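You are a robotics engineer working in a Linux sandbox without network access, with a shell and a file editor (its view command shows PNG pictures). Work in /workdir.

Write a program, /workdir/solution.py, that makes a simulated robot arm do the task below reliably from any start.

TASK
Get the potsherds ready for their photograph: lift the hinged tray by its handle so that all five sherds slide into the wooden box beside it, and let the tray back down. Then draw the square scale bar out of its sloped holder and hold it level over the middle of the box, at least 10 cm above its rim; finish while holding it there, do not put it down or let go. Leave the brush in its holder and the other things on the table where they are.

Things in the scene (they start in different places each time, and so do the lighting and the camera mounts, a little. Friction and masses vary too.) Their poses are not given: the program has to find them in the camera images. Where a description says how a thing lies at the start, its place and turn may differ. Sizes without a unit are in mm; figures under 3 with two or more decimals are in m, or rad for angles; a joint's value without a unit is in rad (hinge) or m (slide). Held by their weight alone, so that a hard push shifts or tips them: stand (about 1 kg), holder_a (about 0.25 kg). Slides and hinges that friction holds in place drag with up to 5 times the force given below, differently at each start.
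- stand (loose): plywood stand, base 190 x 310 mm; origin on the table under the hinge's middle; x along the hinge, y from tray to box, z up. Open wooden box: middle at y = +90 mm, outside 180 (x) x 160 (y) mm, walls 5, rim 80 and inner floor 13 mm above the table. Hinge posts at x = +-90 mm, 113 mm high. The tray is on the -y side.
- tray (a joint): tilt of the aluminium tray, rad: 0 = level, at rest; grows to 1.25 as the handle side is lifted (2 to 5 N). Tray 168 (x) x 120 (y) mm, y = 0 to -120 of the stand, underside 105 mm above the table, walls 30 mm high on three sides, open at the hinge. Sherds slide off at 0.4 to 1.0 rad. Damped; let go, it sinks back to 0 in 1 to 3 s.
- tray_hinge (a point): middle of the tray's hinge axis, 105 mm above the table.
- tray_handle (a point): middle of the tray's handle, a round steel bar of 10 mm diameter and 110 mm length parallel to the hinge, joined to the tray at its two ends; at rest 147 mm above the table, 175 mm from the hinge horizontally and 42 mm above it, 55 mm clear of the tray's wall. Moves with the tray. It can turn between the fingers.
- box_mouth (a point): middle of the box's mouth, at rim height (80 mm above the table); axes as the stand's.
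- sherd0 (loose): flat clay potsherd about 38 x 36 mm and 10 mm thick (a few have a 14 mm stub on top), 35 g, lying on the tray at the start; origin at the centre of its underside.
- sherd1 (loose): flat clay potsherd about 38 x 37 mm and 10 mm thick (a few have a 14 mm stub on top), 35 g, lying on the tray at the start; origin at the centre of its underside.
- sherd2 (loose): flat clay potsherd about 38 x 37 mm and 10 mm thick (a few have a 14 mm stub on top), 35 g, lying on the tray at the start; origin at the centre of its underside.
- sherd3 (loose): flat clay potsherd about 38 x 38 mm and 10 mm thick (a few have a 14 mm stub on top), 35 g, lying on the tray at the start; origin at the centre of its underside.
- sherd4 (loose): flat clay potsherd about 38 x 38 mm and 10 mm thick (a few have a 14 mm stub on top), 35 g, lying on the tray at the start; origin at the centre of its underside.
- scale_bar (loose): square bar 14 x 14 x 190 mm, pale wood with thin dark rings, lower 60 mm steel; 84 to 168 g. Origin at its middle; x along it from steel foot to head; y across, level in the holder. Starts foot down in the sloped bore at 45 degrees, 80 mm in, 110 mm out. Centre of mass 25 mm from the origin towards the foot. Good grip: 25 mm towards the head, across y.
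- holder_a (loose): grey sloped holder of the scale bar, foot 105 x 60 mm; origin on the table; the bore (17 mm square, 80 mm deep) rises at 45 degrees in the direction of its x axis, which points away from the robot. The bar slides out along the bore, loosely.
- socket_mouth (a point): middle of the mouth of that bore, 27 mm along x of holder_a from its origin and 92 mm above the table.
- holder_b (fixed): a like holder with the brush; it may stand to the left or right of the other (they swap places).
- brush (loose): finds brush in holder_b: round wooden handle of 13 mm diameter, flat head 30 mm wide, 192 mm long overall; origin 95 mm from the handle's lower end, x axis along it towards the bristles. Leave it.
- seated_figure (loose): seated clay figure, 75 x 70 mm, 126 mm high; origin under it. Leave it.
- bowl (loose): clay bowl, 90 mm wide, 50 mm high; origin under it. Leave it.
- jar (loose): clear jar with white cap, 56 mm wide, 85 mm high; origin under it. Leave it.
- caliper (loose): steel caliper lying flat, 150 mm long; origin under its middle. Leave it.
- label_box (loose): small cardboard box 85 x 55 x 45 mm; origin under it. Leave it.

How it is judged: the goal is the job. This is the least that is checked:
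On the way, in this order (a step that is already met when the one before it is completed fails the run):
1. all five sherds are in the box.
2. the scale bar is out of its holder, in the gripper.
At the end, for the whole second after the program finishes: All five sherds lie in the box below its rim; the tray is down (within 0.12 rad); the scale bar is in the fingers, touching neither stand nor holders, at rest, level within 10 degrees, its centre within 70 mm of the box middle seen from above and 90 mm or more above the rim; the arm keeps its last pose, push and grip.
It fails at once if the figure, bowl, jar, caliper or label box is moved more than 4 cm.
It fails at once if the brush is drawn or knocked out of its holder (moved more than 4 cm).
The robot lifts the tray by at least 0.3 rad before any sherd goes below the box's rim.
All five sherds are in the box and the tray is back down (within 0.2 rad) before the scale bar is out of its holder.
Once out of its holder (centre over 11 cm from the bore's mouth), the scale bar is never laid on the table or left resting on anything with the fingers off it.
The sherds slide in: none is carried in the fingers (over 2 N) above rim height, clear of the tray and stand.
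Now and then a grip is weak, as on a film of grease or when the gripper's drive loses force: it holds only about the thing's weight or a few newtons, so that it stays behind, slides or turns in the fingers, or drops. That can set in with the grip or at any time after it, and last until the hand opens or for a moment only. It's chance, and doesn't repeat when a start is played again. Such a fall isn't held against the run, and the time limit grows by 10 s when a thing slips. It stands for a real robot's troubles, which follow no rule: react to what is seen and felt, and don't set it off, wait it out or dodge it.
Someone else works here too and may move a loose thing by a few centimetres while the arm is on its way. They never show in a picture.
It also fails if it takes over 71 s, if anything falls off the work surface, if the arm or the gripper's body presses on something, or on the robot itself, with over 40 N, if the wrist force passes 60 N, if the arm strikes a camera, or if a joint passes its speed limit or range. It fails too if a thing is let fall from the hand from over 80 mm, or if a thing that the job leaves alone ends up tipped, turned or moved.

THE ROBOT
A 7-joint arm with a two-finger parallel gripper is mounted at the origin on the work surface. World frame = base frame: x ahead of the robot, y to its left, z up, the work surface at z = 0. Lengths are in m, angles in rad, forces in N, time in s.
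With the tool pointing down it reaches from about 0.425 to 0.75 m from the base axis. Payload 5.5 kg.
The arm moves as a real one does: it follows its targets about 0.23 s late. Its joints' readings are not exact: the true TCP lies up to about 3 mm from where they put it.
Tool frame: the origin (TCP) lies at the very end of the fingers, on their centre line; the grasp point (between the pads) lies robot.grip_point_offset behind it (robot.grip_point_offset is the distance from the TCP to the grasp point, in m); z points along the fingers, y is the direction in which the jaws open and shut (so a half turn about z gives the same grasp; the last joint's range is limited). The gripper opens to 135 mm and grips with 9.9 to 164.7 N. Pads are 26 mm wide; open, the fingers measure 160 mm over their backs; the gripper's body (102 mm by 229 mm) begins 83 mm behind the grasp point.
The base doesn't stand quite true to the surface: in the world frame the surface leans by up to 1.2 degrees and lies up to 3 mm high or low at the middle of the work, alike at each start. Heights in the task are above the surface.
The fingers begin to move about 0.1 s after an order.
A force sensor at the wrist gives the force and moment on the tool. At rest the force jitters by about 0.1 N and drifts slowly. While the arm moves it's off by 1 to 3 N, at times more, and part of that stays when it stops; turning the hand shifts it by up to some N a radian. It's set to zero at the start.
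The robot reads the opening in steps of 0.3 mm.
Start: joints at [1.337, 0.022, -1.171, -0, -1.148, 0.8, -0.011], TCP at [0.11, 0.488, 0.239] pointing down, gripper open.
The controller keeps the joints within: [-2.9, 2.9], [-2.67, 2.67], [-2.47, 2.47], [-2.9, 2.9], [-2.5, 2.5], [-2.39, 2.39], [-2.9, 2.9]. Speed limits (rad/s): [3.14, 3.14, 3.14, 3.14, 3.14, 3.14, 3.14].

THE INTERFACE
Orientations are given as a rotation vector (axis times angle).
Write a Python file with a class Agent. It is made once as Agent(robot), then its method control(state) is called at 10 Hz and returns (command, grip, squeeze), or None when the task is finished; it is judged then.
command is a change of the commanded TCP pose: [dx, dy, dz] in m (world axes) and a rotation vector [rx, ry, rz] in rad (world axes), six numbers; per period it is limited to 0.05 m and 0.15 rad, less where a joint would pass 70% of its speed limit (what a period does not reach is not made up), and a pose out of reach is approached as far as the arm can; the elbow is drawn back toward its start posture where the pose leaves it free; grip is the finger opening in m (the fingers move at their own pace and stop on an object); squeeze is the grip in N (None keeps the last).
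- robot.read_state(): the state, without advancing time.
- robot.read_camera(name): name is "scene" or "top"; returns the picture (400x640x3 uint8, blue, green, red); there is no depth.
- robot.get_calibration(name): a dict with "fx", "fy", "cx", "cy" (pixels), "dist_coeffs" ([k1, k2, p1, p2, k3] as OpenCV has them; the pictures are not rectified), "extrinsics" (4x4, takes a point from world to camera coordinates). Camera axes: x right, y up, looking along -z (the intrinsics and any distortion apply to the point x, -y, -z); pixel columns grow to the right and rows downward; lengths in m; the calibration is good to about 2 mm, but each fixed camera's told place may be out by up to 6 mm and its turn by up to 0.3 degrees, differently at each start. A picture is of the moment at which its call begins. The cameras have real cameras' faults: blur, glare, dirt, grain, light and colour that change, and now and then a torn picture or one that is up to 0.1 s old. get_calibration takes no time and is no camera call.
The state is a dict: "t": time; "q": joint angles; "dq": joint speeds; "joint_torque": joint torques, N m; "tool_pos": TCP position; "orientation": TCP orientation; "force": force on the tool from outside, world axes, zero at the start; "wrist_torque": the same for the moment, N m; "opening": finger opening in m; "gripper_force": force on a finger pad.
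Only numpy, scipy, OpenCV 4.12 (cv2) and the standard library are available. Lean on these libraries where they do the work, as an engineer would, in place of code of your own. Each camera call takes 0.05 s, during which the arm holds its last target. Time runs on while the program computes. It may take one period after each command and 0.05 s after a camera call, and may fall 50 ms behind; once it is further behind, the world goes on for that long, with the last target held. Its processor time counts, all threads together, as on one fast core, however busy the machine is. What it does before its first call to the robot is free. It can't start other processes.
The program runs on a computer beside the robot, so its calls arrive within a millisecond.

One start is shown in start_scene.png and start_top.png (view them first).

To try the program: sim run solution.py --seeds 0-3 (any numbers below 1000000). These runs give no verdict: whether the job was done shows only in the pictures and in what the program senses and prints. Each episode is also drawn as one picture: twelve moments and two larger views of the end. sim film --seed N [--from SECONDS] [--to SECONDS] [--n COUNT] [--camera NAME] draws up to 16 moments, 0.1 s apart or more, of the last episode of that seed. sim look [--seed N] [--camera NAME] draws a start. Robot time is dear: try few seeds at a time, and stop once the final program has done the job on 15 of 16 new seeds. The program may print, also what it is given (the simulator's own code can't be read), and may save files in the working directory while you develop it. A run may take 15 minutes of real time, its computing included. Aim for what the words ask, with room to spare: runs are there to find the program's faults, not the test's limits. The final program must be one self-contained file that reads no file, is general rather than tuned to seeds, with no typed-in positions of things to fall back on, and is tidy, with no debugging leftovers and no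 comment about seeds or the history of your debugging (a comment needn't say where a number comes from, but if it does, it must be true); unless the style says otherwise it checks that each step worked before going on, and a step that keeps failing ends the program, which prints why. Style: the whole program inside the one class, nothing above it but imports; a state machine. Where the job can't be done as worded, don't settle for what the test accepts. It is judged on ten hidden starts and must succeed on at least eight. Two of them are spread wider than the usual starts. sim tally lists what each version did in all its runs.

View /workdir/start_scene.png

View /workdir/start_top.png

```bash
cd /workdir; ls -la; sim --help; sim run --help; sim look --help; sim film --help; nproc; python3 -V
```

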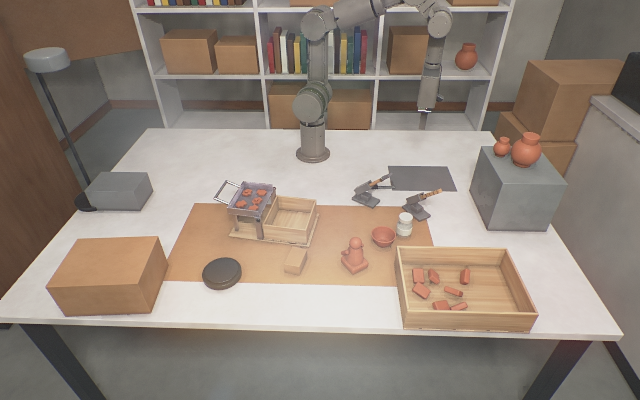

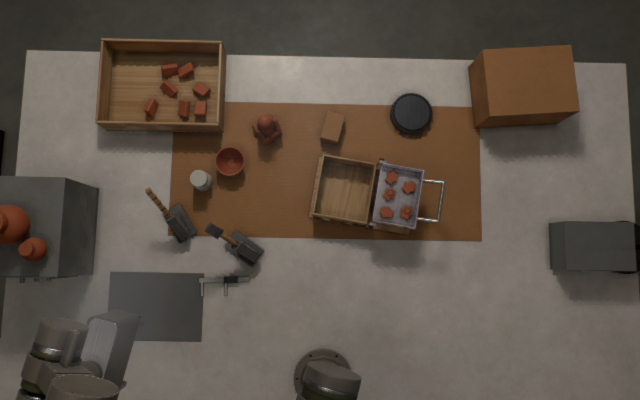

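```text
total 560
drwxr-xr-x  3 agent agent   4096 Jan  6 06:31 .
drwxr-xr-x 23 root  root    4096 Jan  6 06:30 ..
drwxr-xr-x  2 agent agent   4096 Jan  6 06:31 pics
-rw-r--r--  1 agent agent 317359 Jan  1  1970 start_scene.png
-rw-r--r--  1 agent agent 240604 Jan  1  1970 start_top.png
usage: sim [-h] {run,look,film,tally} ...

positional arguments:
  {run,look,film,tally}

options:
  -h, --help            show this help message and exit
usage: sim run [-h] [--seeds SEEDS] [--film] program

positional arguments:
  program

options:
  -h, --help     show this help message and exit
  --seeds SEEDS
  --film
usage: sim look [-h] [--seed SEED] [--camera CAMERA]

options:
  -h, --help       show this help message and exit
  --seed SEED
  --camera CAMERA
usage: sim film [-h] [--seed SEED] [--from START] [--to STOP] [--n N]
                [--camera CAMERA]

options:
  -h, --help       show this help message and exit
  --seed SEED
  --from START
  --to STOP
  --n N
  --camera CAMERA
4
Python 3.13.15
```

```bash
cd /workdir; mkdir -p data; cat > cap.py <<'E'
import numpy as np, cv2, pickle, os, time
class Agent:
    def __init__(s, robot):
        s.r=robot
        print([a for a in dir(robot) if not a.startswith('_')], robot.grip_point_offset)
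    def control(s, st):
        n=len(os.listdir('/workdir/data'))
        d={'st':st}
        for c in ('scene','top'):
            d[c+'_cal']=s.r.get_calibration(c)
            d[c]=[s.r.read_camera(c) for i in range(4)]
            print(c,d[c+'_cal'])
        print(st)
        pickle.dump(d,open('/workdir/data/%02d.pkl'%n,'wb'))
        return None
E
time sim run cap.py --seeds 0-1; ls data pics; sim tally
```

```text
seed 0: ran (1.7 s)
  peaks (forces smoothed over 0.04 s; joint_speed as a share of its limit): {'wrist_N': 0.04, 'joint_speed': 0.0}
  printed:
    ['IKError', 'get_calibration', 'grip_point_offset', 'read_camera', 'read_state'] 0.0115
    scene {'fx': 384.85, 'fy': 384.85, 'cx': 319.5, 'cy': 199.5, 'dist_coeffs': array([-0.,  0.,  0.,  0.,  0.]), 'extrinsics': array([[-0.07982719,  0.99673775,  0.01189439, -0.00729303],
           [-0.63323332, -0.05992288,  0.77163774,  0.25436754],
           [ 0.76983321,  0.05406575,  0.63595103, -1.90987825],
           [ 0.        ,  0.        ,  0.        ,  1.        ]])}
    top {'fx': 507.3555555555556, 'fy': 506.9222222222223, 'cx': 313.5777777777778, 'cy': 194.65555555555554, 'dist_coeffs': array([0., 0., 0., 0., 0.]), 'extrinsics': array([[-0.00729613, -0.99995802, -0.00554334,  0.03518592],
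           [ 0.9903232 , -0.0079939 ,  0.13854982, -0.54568732],
           [-0.13858832, -0.00447882,  0.99033995, -1.44452355],
           [ 0.        ,  0.        ,  0.        ,  1.        ]])}
    {'t': 0.0, 'q': array([ 1.33658765e+00,  2.29777389e-02, -1.17156837e+00,  6.85029508e-05,
           -1.14814417e+00,  8.00189623e-01, -1.13938387e-02]), 'dq': array([-2.21773431e-03, -9.87292120e-04, -1.76899335e-03,  2.46211534e-05,
            1.11185439e-03,  3.26986021e-03,  2.90402694e-04]), 'joint_torque': array([ 6.85543674e-01, -5.30359818e+01,  3.97037393e+01, -2.00949895e+00,
            3.99520794e+00,  3.01008307e-02,  1.77582711e-02]), 'tool_pos': array([0.11037866, 0.48730328, 0.23796469]), 'orientation': array([ 1.96006941e+00, -2.45379487e+00,  1.16460056e-03]), 'force': array([0., 0., 0.]), 'wrist_torque': array([-0.00174354, -0.00112778, -0.00262255]), 'gripper_force': 0.0, 'opening': 0.13524}
seed 1: ran (1.7 s)
  peaks (forces smoothed over 0.04 s; joint_speed as a share of its limit): {'wrist_N': 0.04, 'joint_speed': 0.0}
  printed:
    ['IKError', 'get_calibration', 'grip_point_offset', 'read_camera', 'read_state'] 0.0115
    scene {'fx': 384.85, 'fy': 384.85, 'cx': 319.5, 'cy': 199.5, 'dist_coeffs': array([-0.,  0.,  0.,  0.,  0.]), 'extrinsics': array([[-0.05520008,  0.99838181,  0.01366399, -0.02762061],
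           [-0.62236745, -0.0451051 ,  0.78142453,  0.25607845],
           [ 0.78077635,  0.03463067,  0.62385014, -1.89094283],
           [ 0.        ,  0.        ,  0.        ,  1.        ]])}
    top {'fx': 507.3555555555556, 'fy': 506.9222222222223, 'cx': 313.5777777777778, 'cy': 194.65555555555554, 'dist_coeffs': array([0., 0., 0., 0., 0.]), 'extrinsics': array([[-0.01990018, -0.99973981, -0.01114884,  0.05822353],
           [ 0.98911434, -0.02131235,  0.14559744, -0.54069359],
           [-0.14579716, -0.00813006,  0.9892811 , -1.46349907],
           [ 0.        ,  0.        ,  0.        ,  1.        ]])}
    {'t': 0.0, 'q': array([ 1.33659151e+00,  2.29812803e-02, -1.17157376e+00,  6.46564981e-05,
           -1.14814308e+00,  8.00199844e-01, -1.14014767e-02]), 'dq': array([-0.00189506, -0.00016782,  0.00244092,  0.00193355,  0.00138884,
            0.00159493,  0.00092258]), 'joint_torque': array([ 6.88185755e-01, -5.30163222e+01,  3.97131904e+01, -1.98609641e+00,
            4.01272045e+00,  3.76514894e-02,  1.74504548e-02]), 'tool_pos': array([0.11037735, 0.48729765, 0.23796044]), 'orientation': array([ 1.96007427e+00, -2.45377557e+00,  1.18646611e-03]), 'force': array([0., 0., 0.]), 'wrist_torque': array([ 0.00258796, -0.00592114,  0.00175183]), 'gripper_force': 0.0, 'opening': 0.13524}
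2 run
data:
00.pkl

pics:
version 1, cap.py: 2 runs, on seeds 0-1; peak wrist force 0 N, highest fall 0 mm, largest shift of a thing to be left alone 0 mm
The program as it stands hasn't run.

real	0m3.649s
user	0m0.018s
sys	0m0.007s
```

```bash
cd /workdir; ls -la . data pics; sim look --seed 2; sim look --seed 2 --camera top; ls pics; python3 -c "
import cv2,glob
for f in glob.glob('pics/*'): print(f,cv2.imread(f).shape)"
```

```text
.:
total 568
drwxr-xr-x  4 agent agent   4096 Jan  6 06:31 .
drwxr-xr-x 23 root  root    4096 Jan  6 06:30 ..
-rw-r--r--  1 agent agent    546 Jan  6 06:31 cap.py
drwxr-xr-x  2 agent agent   4096 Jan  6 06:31 data
drwxr-xr-x  2 agent agent   4096 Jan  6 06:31 pics
-rw-r--r--  1 agent agent 317359 Jan  1  1970 start_scene.png
-rw-r--r--  1 agent agent 240604 Jan  1  1970 start_top.png

data:
total 6012
drwxr-xr-x 2 agent agent    4096 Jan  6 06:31 .
drwxr-xr-x 4 agent agent    4096 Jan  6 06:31 ..
-rw-r--r-- 1 agent agent 6145797 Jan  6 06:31 00.pkl

pics:
total 8
drwxr-xr-x 2 agent agent 4096 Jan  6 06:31 .
drwxr-xr-x 4 agent agent 4096 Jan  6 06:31 ..
picture: /workdir/pics/look_1.png
picture: /workdir/pics/look_2.png
look_1.png
look_2.png
pics/look_1.png (400, 640, 3)
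pics/look_2.png (400, 640, 3)
```

```bash
cd /workdir; rm data/*; cat > cap.py <<'E'
import numpy as np, cv2, pickle, os, time
class Agent:
    def __init__(s, robot):
        s.r=robot
    def control(s, st):
        d={'st':st}
        for c in ('scene','top'):
            d[c+'_cal']=s.r.get_calibration(c)
            d[c]=[s.r.read_camera(c) for i in range(3)]
        n='%08d'%(abs(d['top_cal']['extrinsics'][0,3])*1e8)
        print('ID',n)
        pickle.dump(d,open('/workdir/data/%s.pkl'%n,'wb'))
        return None
E
sim run cap.py --seeds 0-11 > cap.log; python3 - <<'E'
import re,os
t=open('cap.log').read()
for s,i in re.findall(r'seed (\d+):.*?ID (\d+)',t,re.S): os.rename(f'data/{i}.pkl',f'data/s{int(s):02d}.pkl')
import pickle,cv2,numpy as np,glob
D=[pickle.load(open(f,'rb')) for f in sorted(glob.glob('data/s*.pkl'))]
for c in ('top','scene'):
    cv2.imwrite(f'pics/all_{c}.png',np.vstack([np.hstack([D[r*3+k][c][0] for k in range(3)]) for r in range(4)]))
E
ls data
```

View /workdir/pics/all_top.png

View /workdir/pics/all_scene.png

```text
s00.pkl
s01.pkl
s02.pkl
s03.pkl
s04.pkl
s05.pkl
s06.pkl
s07.pkl
s08.pkl
s09.pkl
s10.pkl
s11.pkl
```

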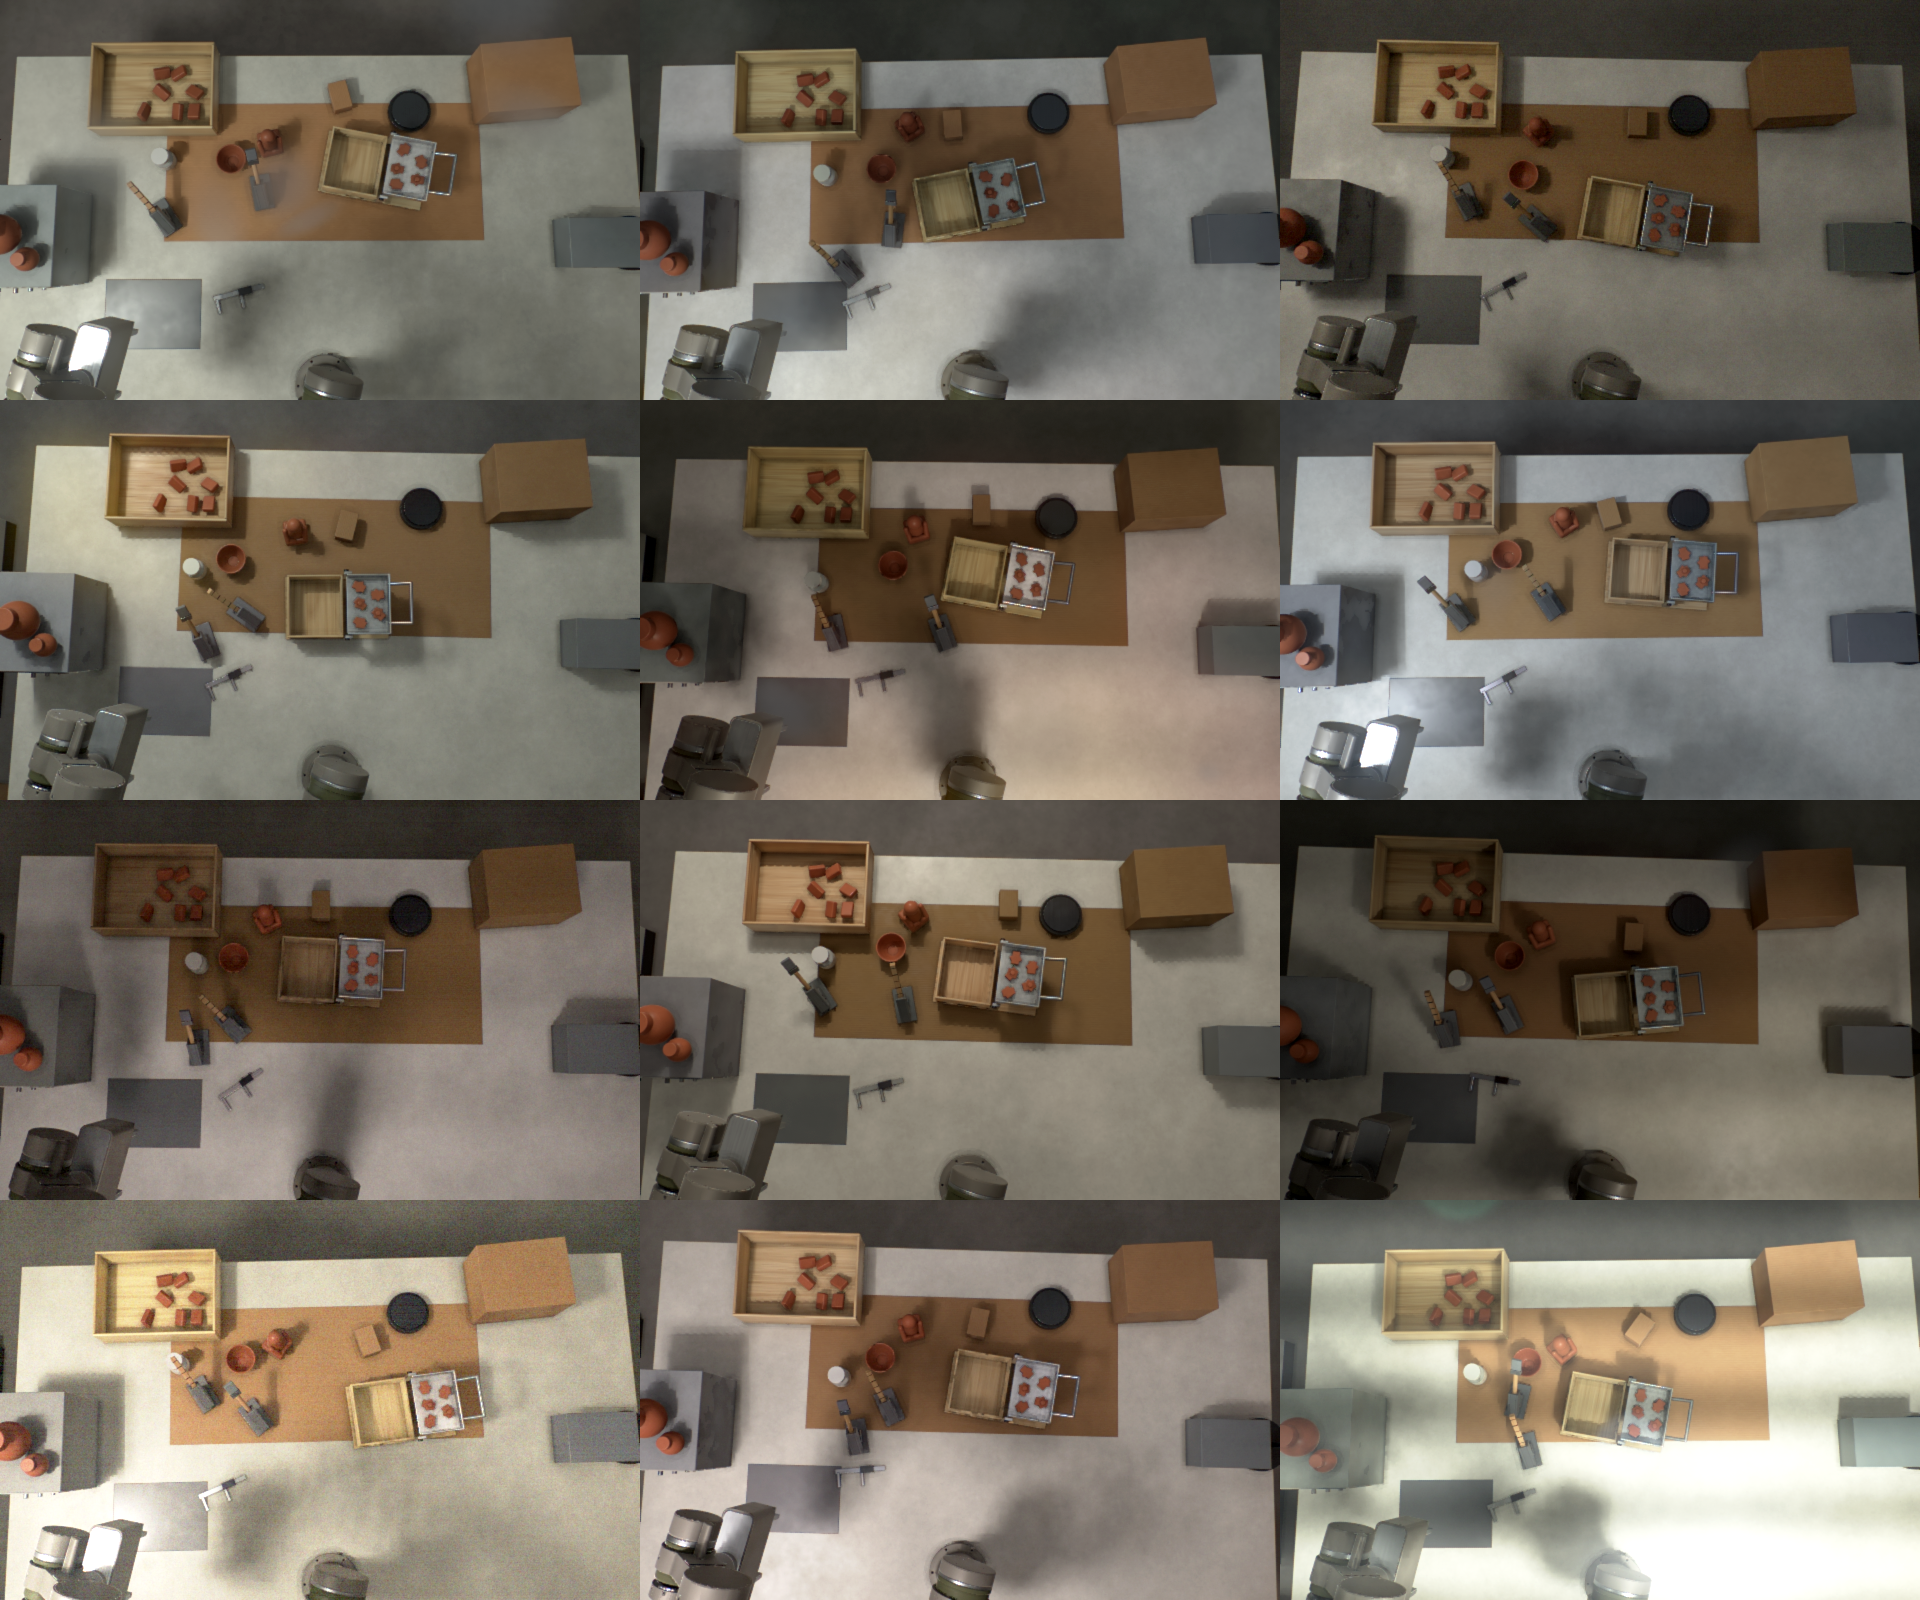

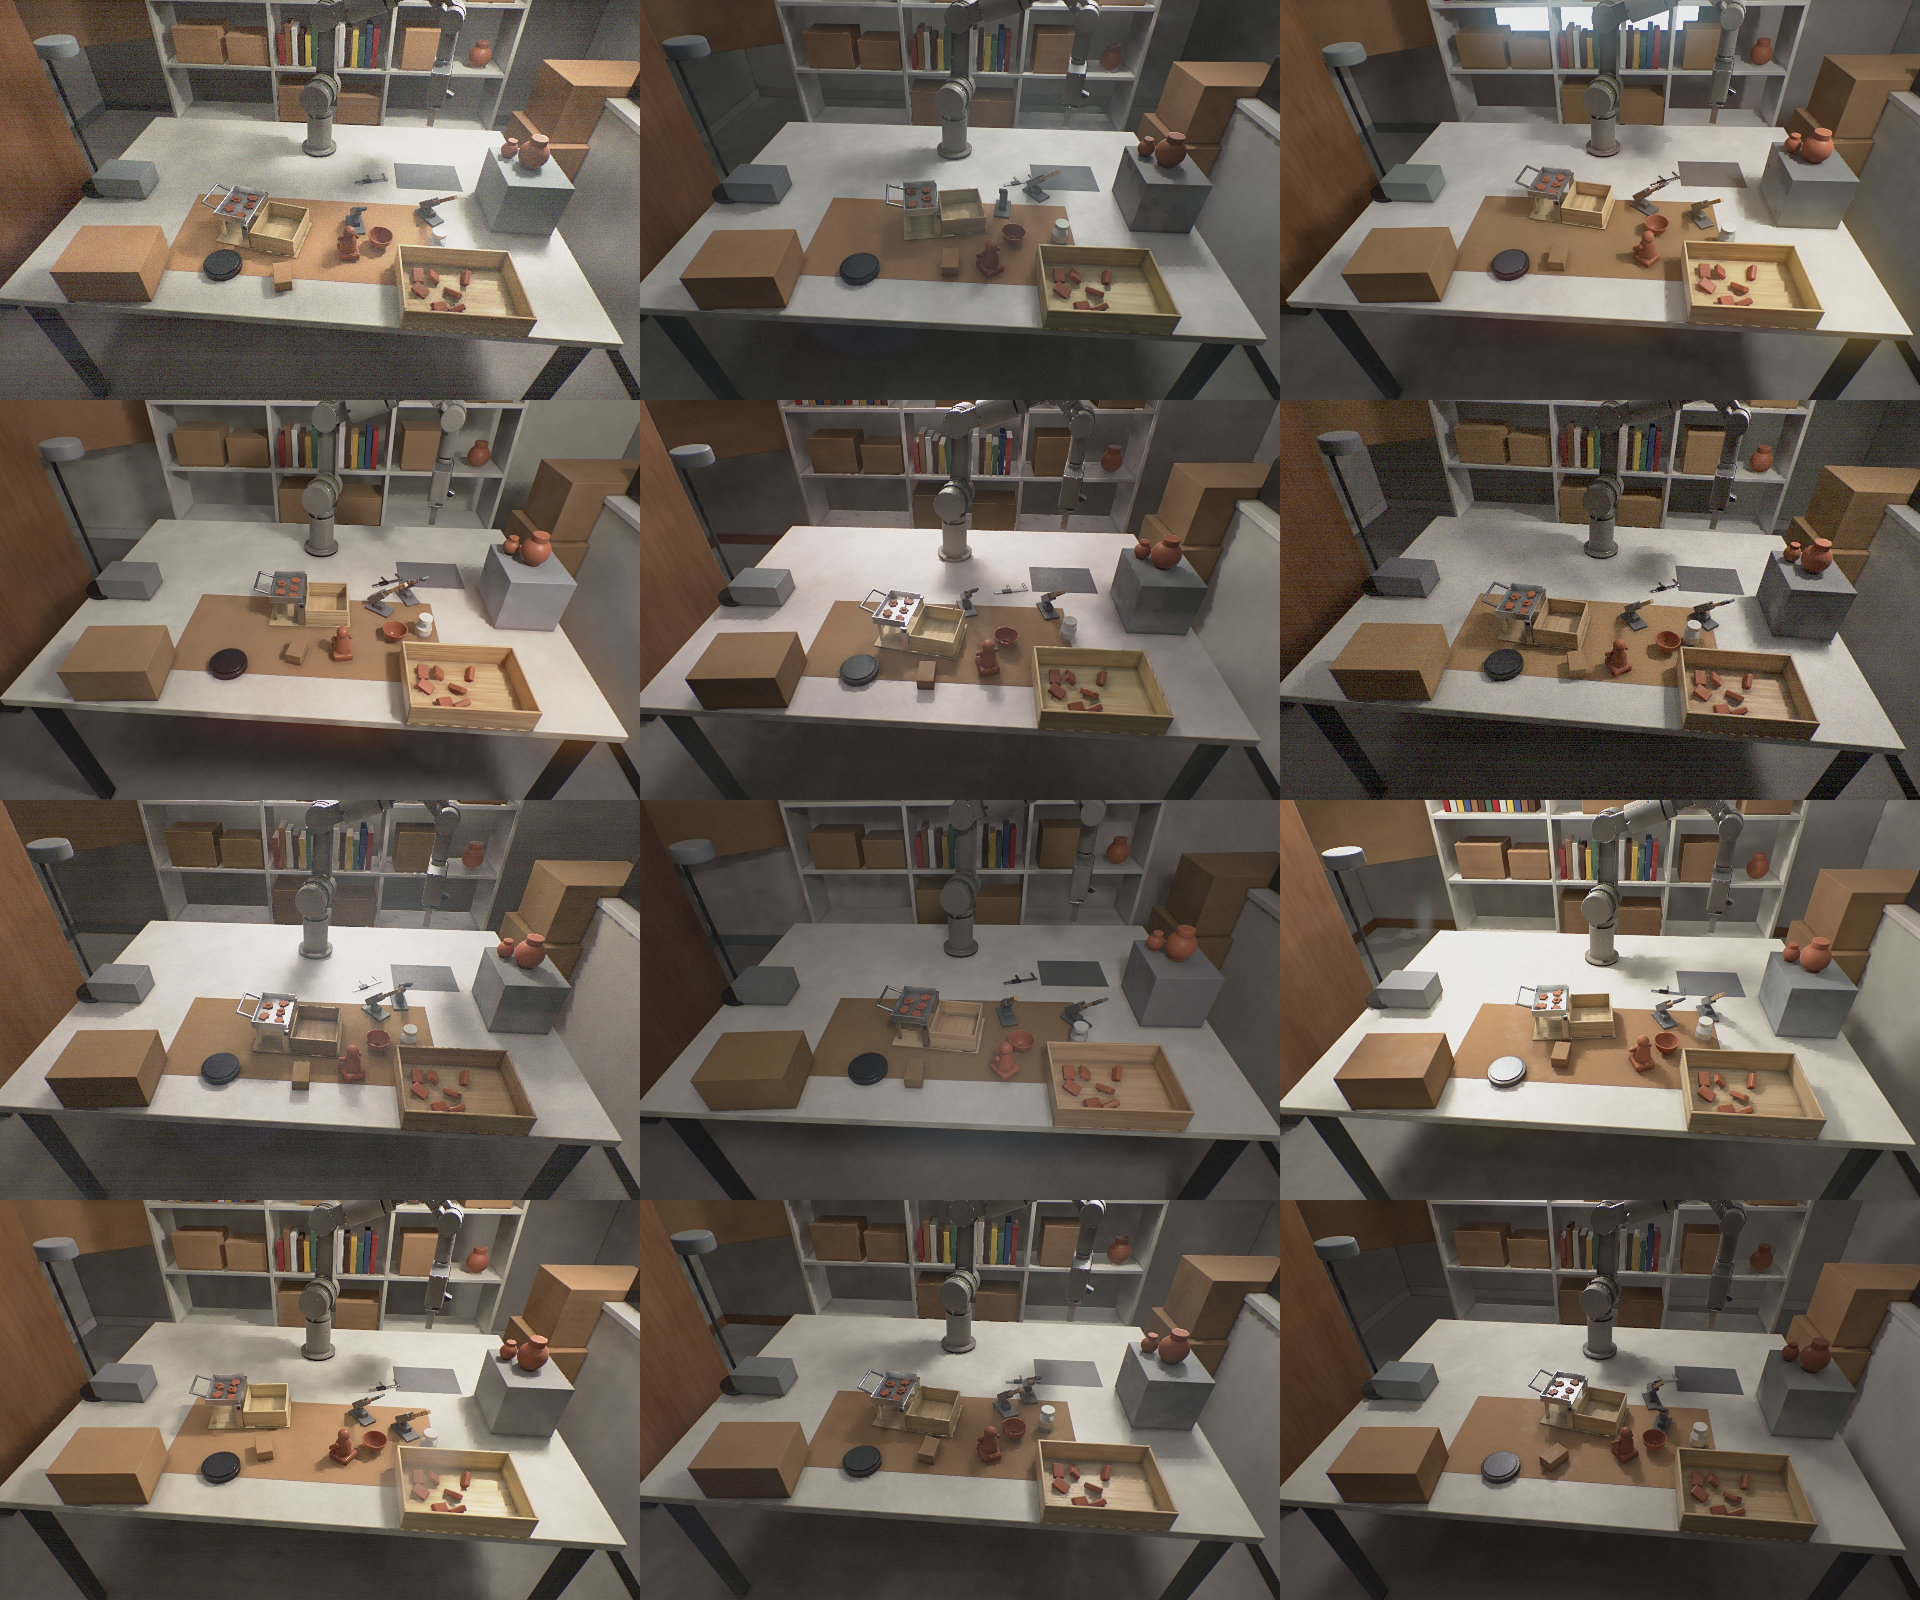

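```bash
cd /workdir; cat > util.py <<'E'
import pickle,cv2,numpy as np,glob
def load(pat='data/s*.pkl'): return [pickle.load(open(f,'rb')) for f in sorted(glob.glob(pat))]
def proj(cal,P):
    P=np.asarray(P,float); E=cal['extrinsics']; c=P@E[:3,:3].T+E[:3,3]
    return np.stack([cal['cx']+cal['fx']*c[...,0]/-c[...,2],cal['cy']+cal['fy']*-c[...,1]/-c[...,2]],-1)
def back(cal,uv,z):
    E=np.linalg.inv(cal['extrinsics']); d=E[:3,:3]@np.array([(uv[0]-cal['cx'])/cal['fx'],-(uv[1]-cal['cy'])/cal['fy'],-1]); return E[:3,3]+d*(z-E[2,3])/d[2]
def avg(d,c): return np.mean(d[c],0)
def crop(im,x0,y0,w,h,k):
    c=im[y0:y0+h,x0:x0+w].astype(np.float32); c=np.clip(c*230/np.percentile(c,99.5),0,255).astype(np.uint8)
    return cv2.resize(c,None,fx=k,fy=k,interpolation=cv2.INTER_CUBIC)
E
python3 - <<'E'
from util import *
D=load()
for d in D[:3]:
  for c in('top','scene'): print(np.linalg.inv(d[c+'_cal']['extrinsics'])[:3,3])
cv2.imwrite('pics/z1.png',np.vstack([np.hstack([crop(avg(D[i],'top'),130,110,340,170,3),crop(avg(D[i],'scene'),190,140,270,170,3)]) for i in (0,3,7)]))
cv2.imwrite('pics/z2.png',np.vstack([np.hstack([crop(avg(D[i],'top'),130,140,150,130,6),crop(avg(D[i],'scene'),320,140,150,130,6)]) for i in (3,7)]))
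cv2.imwrite('pics/z3.png',np.vstack([np.hstack([crop(avg(D[i],'top'),280,130,150,120,6),crop(avg(D[i],'scene'),220,150,150,120,6)]) for i in (3,7)]))
E
```

View /workdir/pics/z2.png

View /workdir/pics/z3.png

```text
[0.34046945 0.02435251 1.50636931]
[1.63077953 0.12577068 1.0183962 ]
[0.32259243 0.03478659 1.52718469]
[1.63425368 0.10461098 0.97993639]
[0.33392497 0.05170575 1.53280776]
[1.6503366  0.13202044 1.00455081]
```

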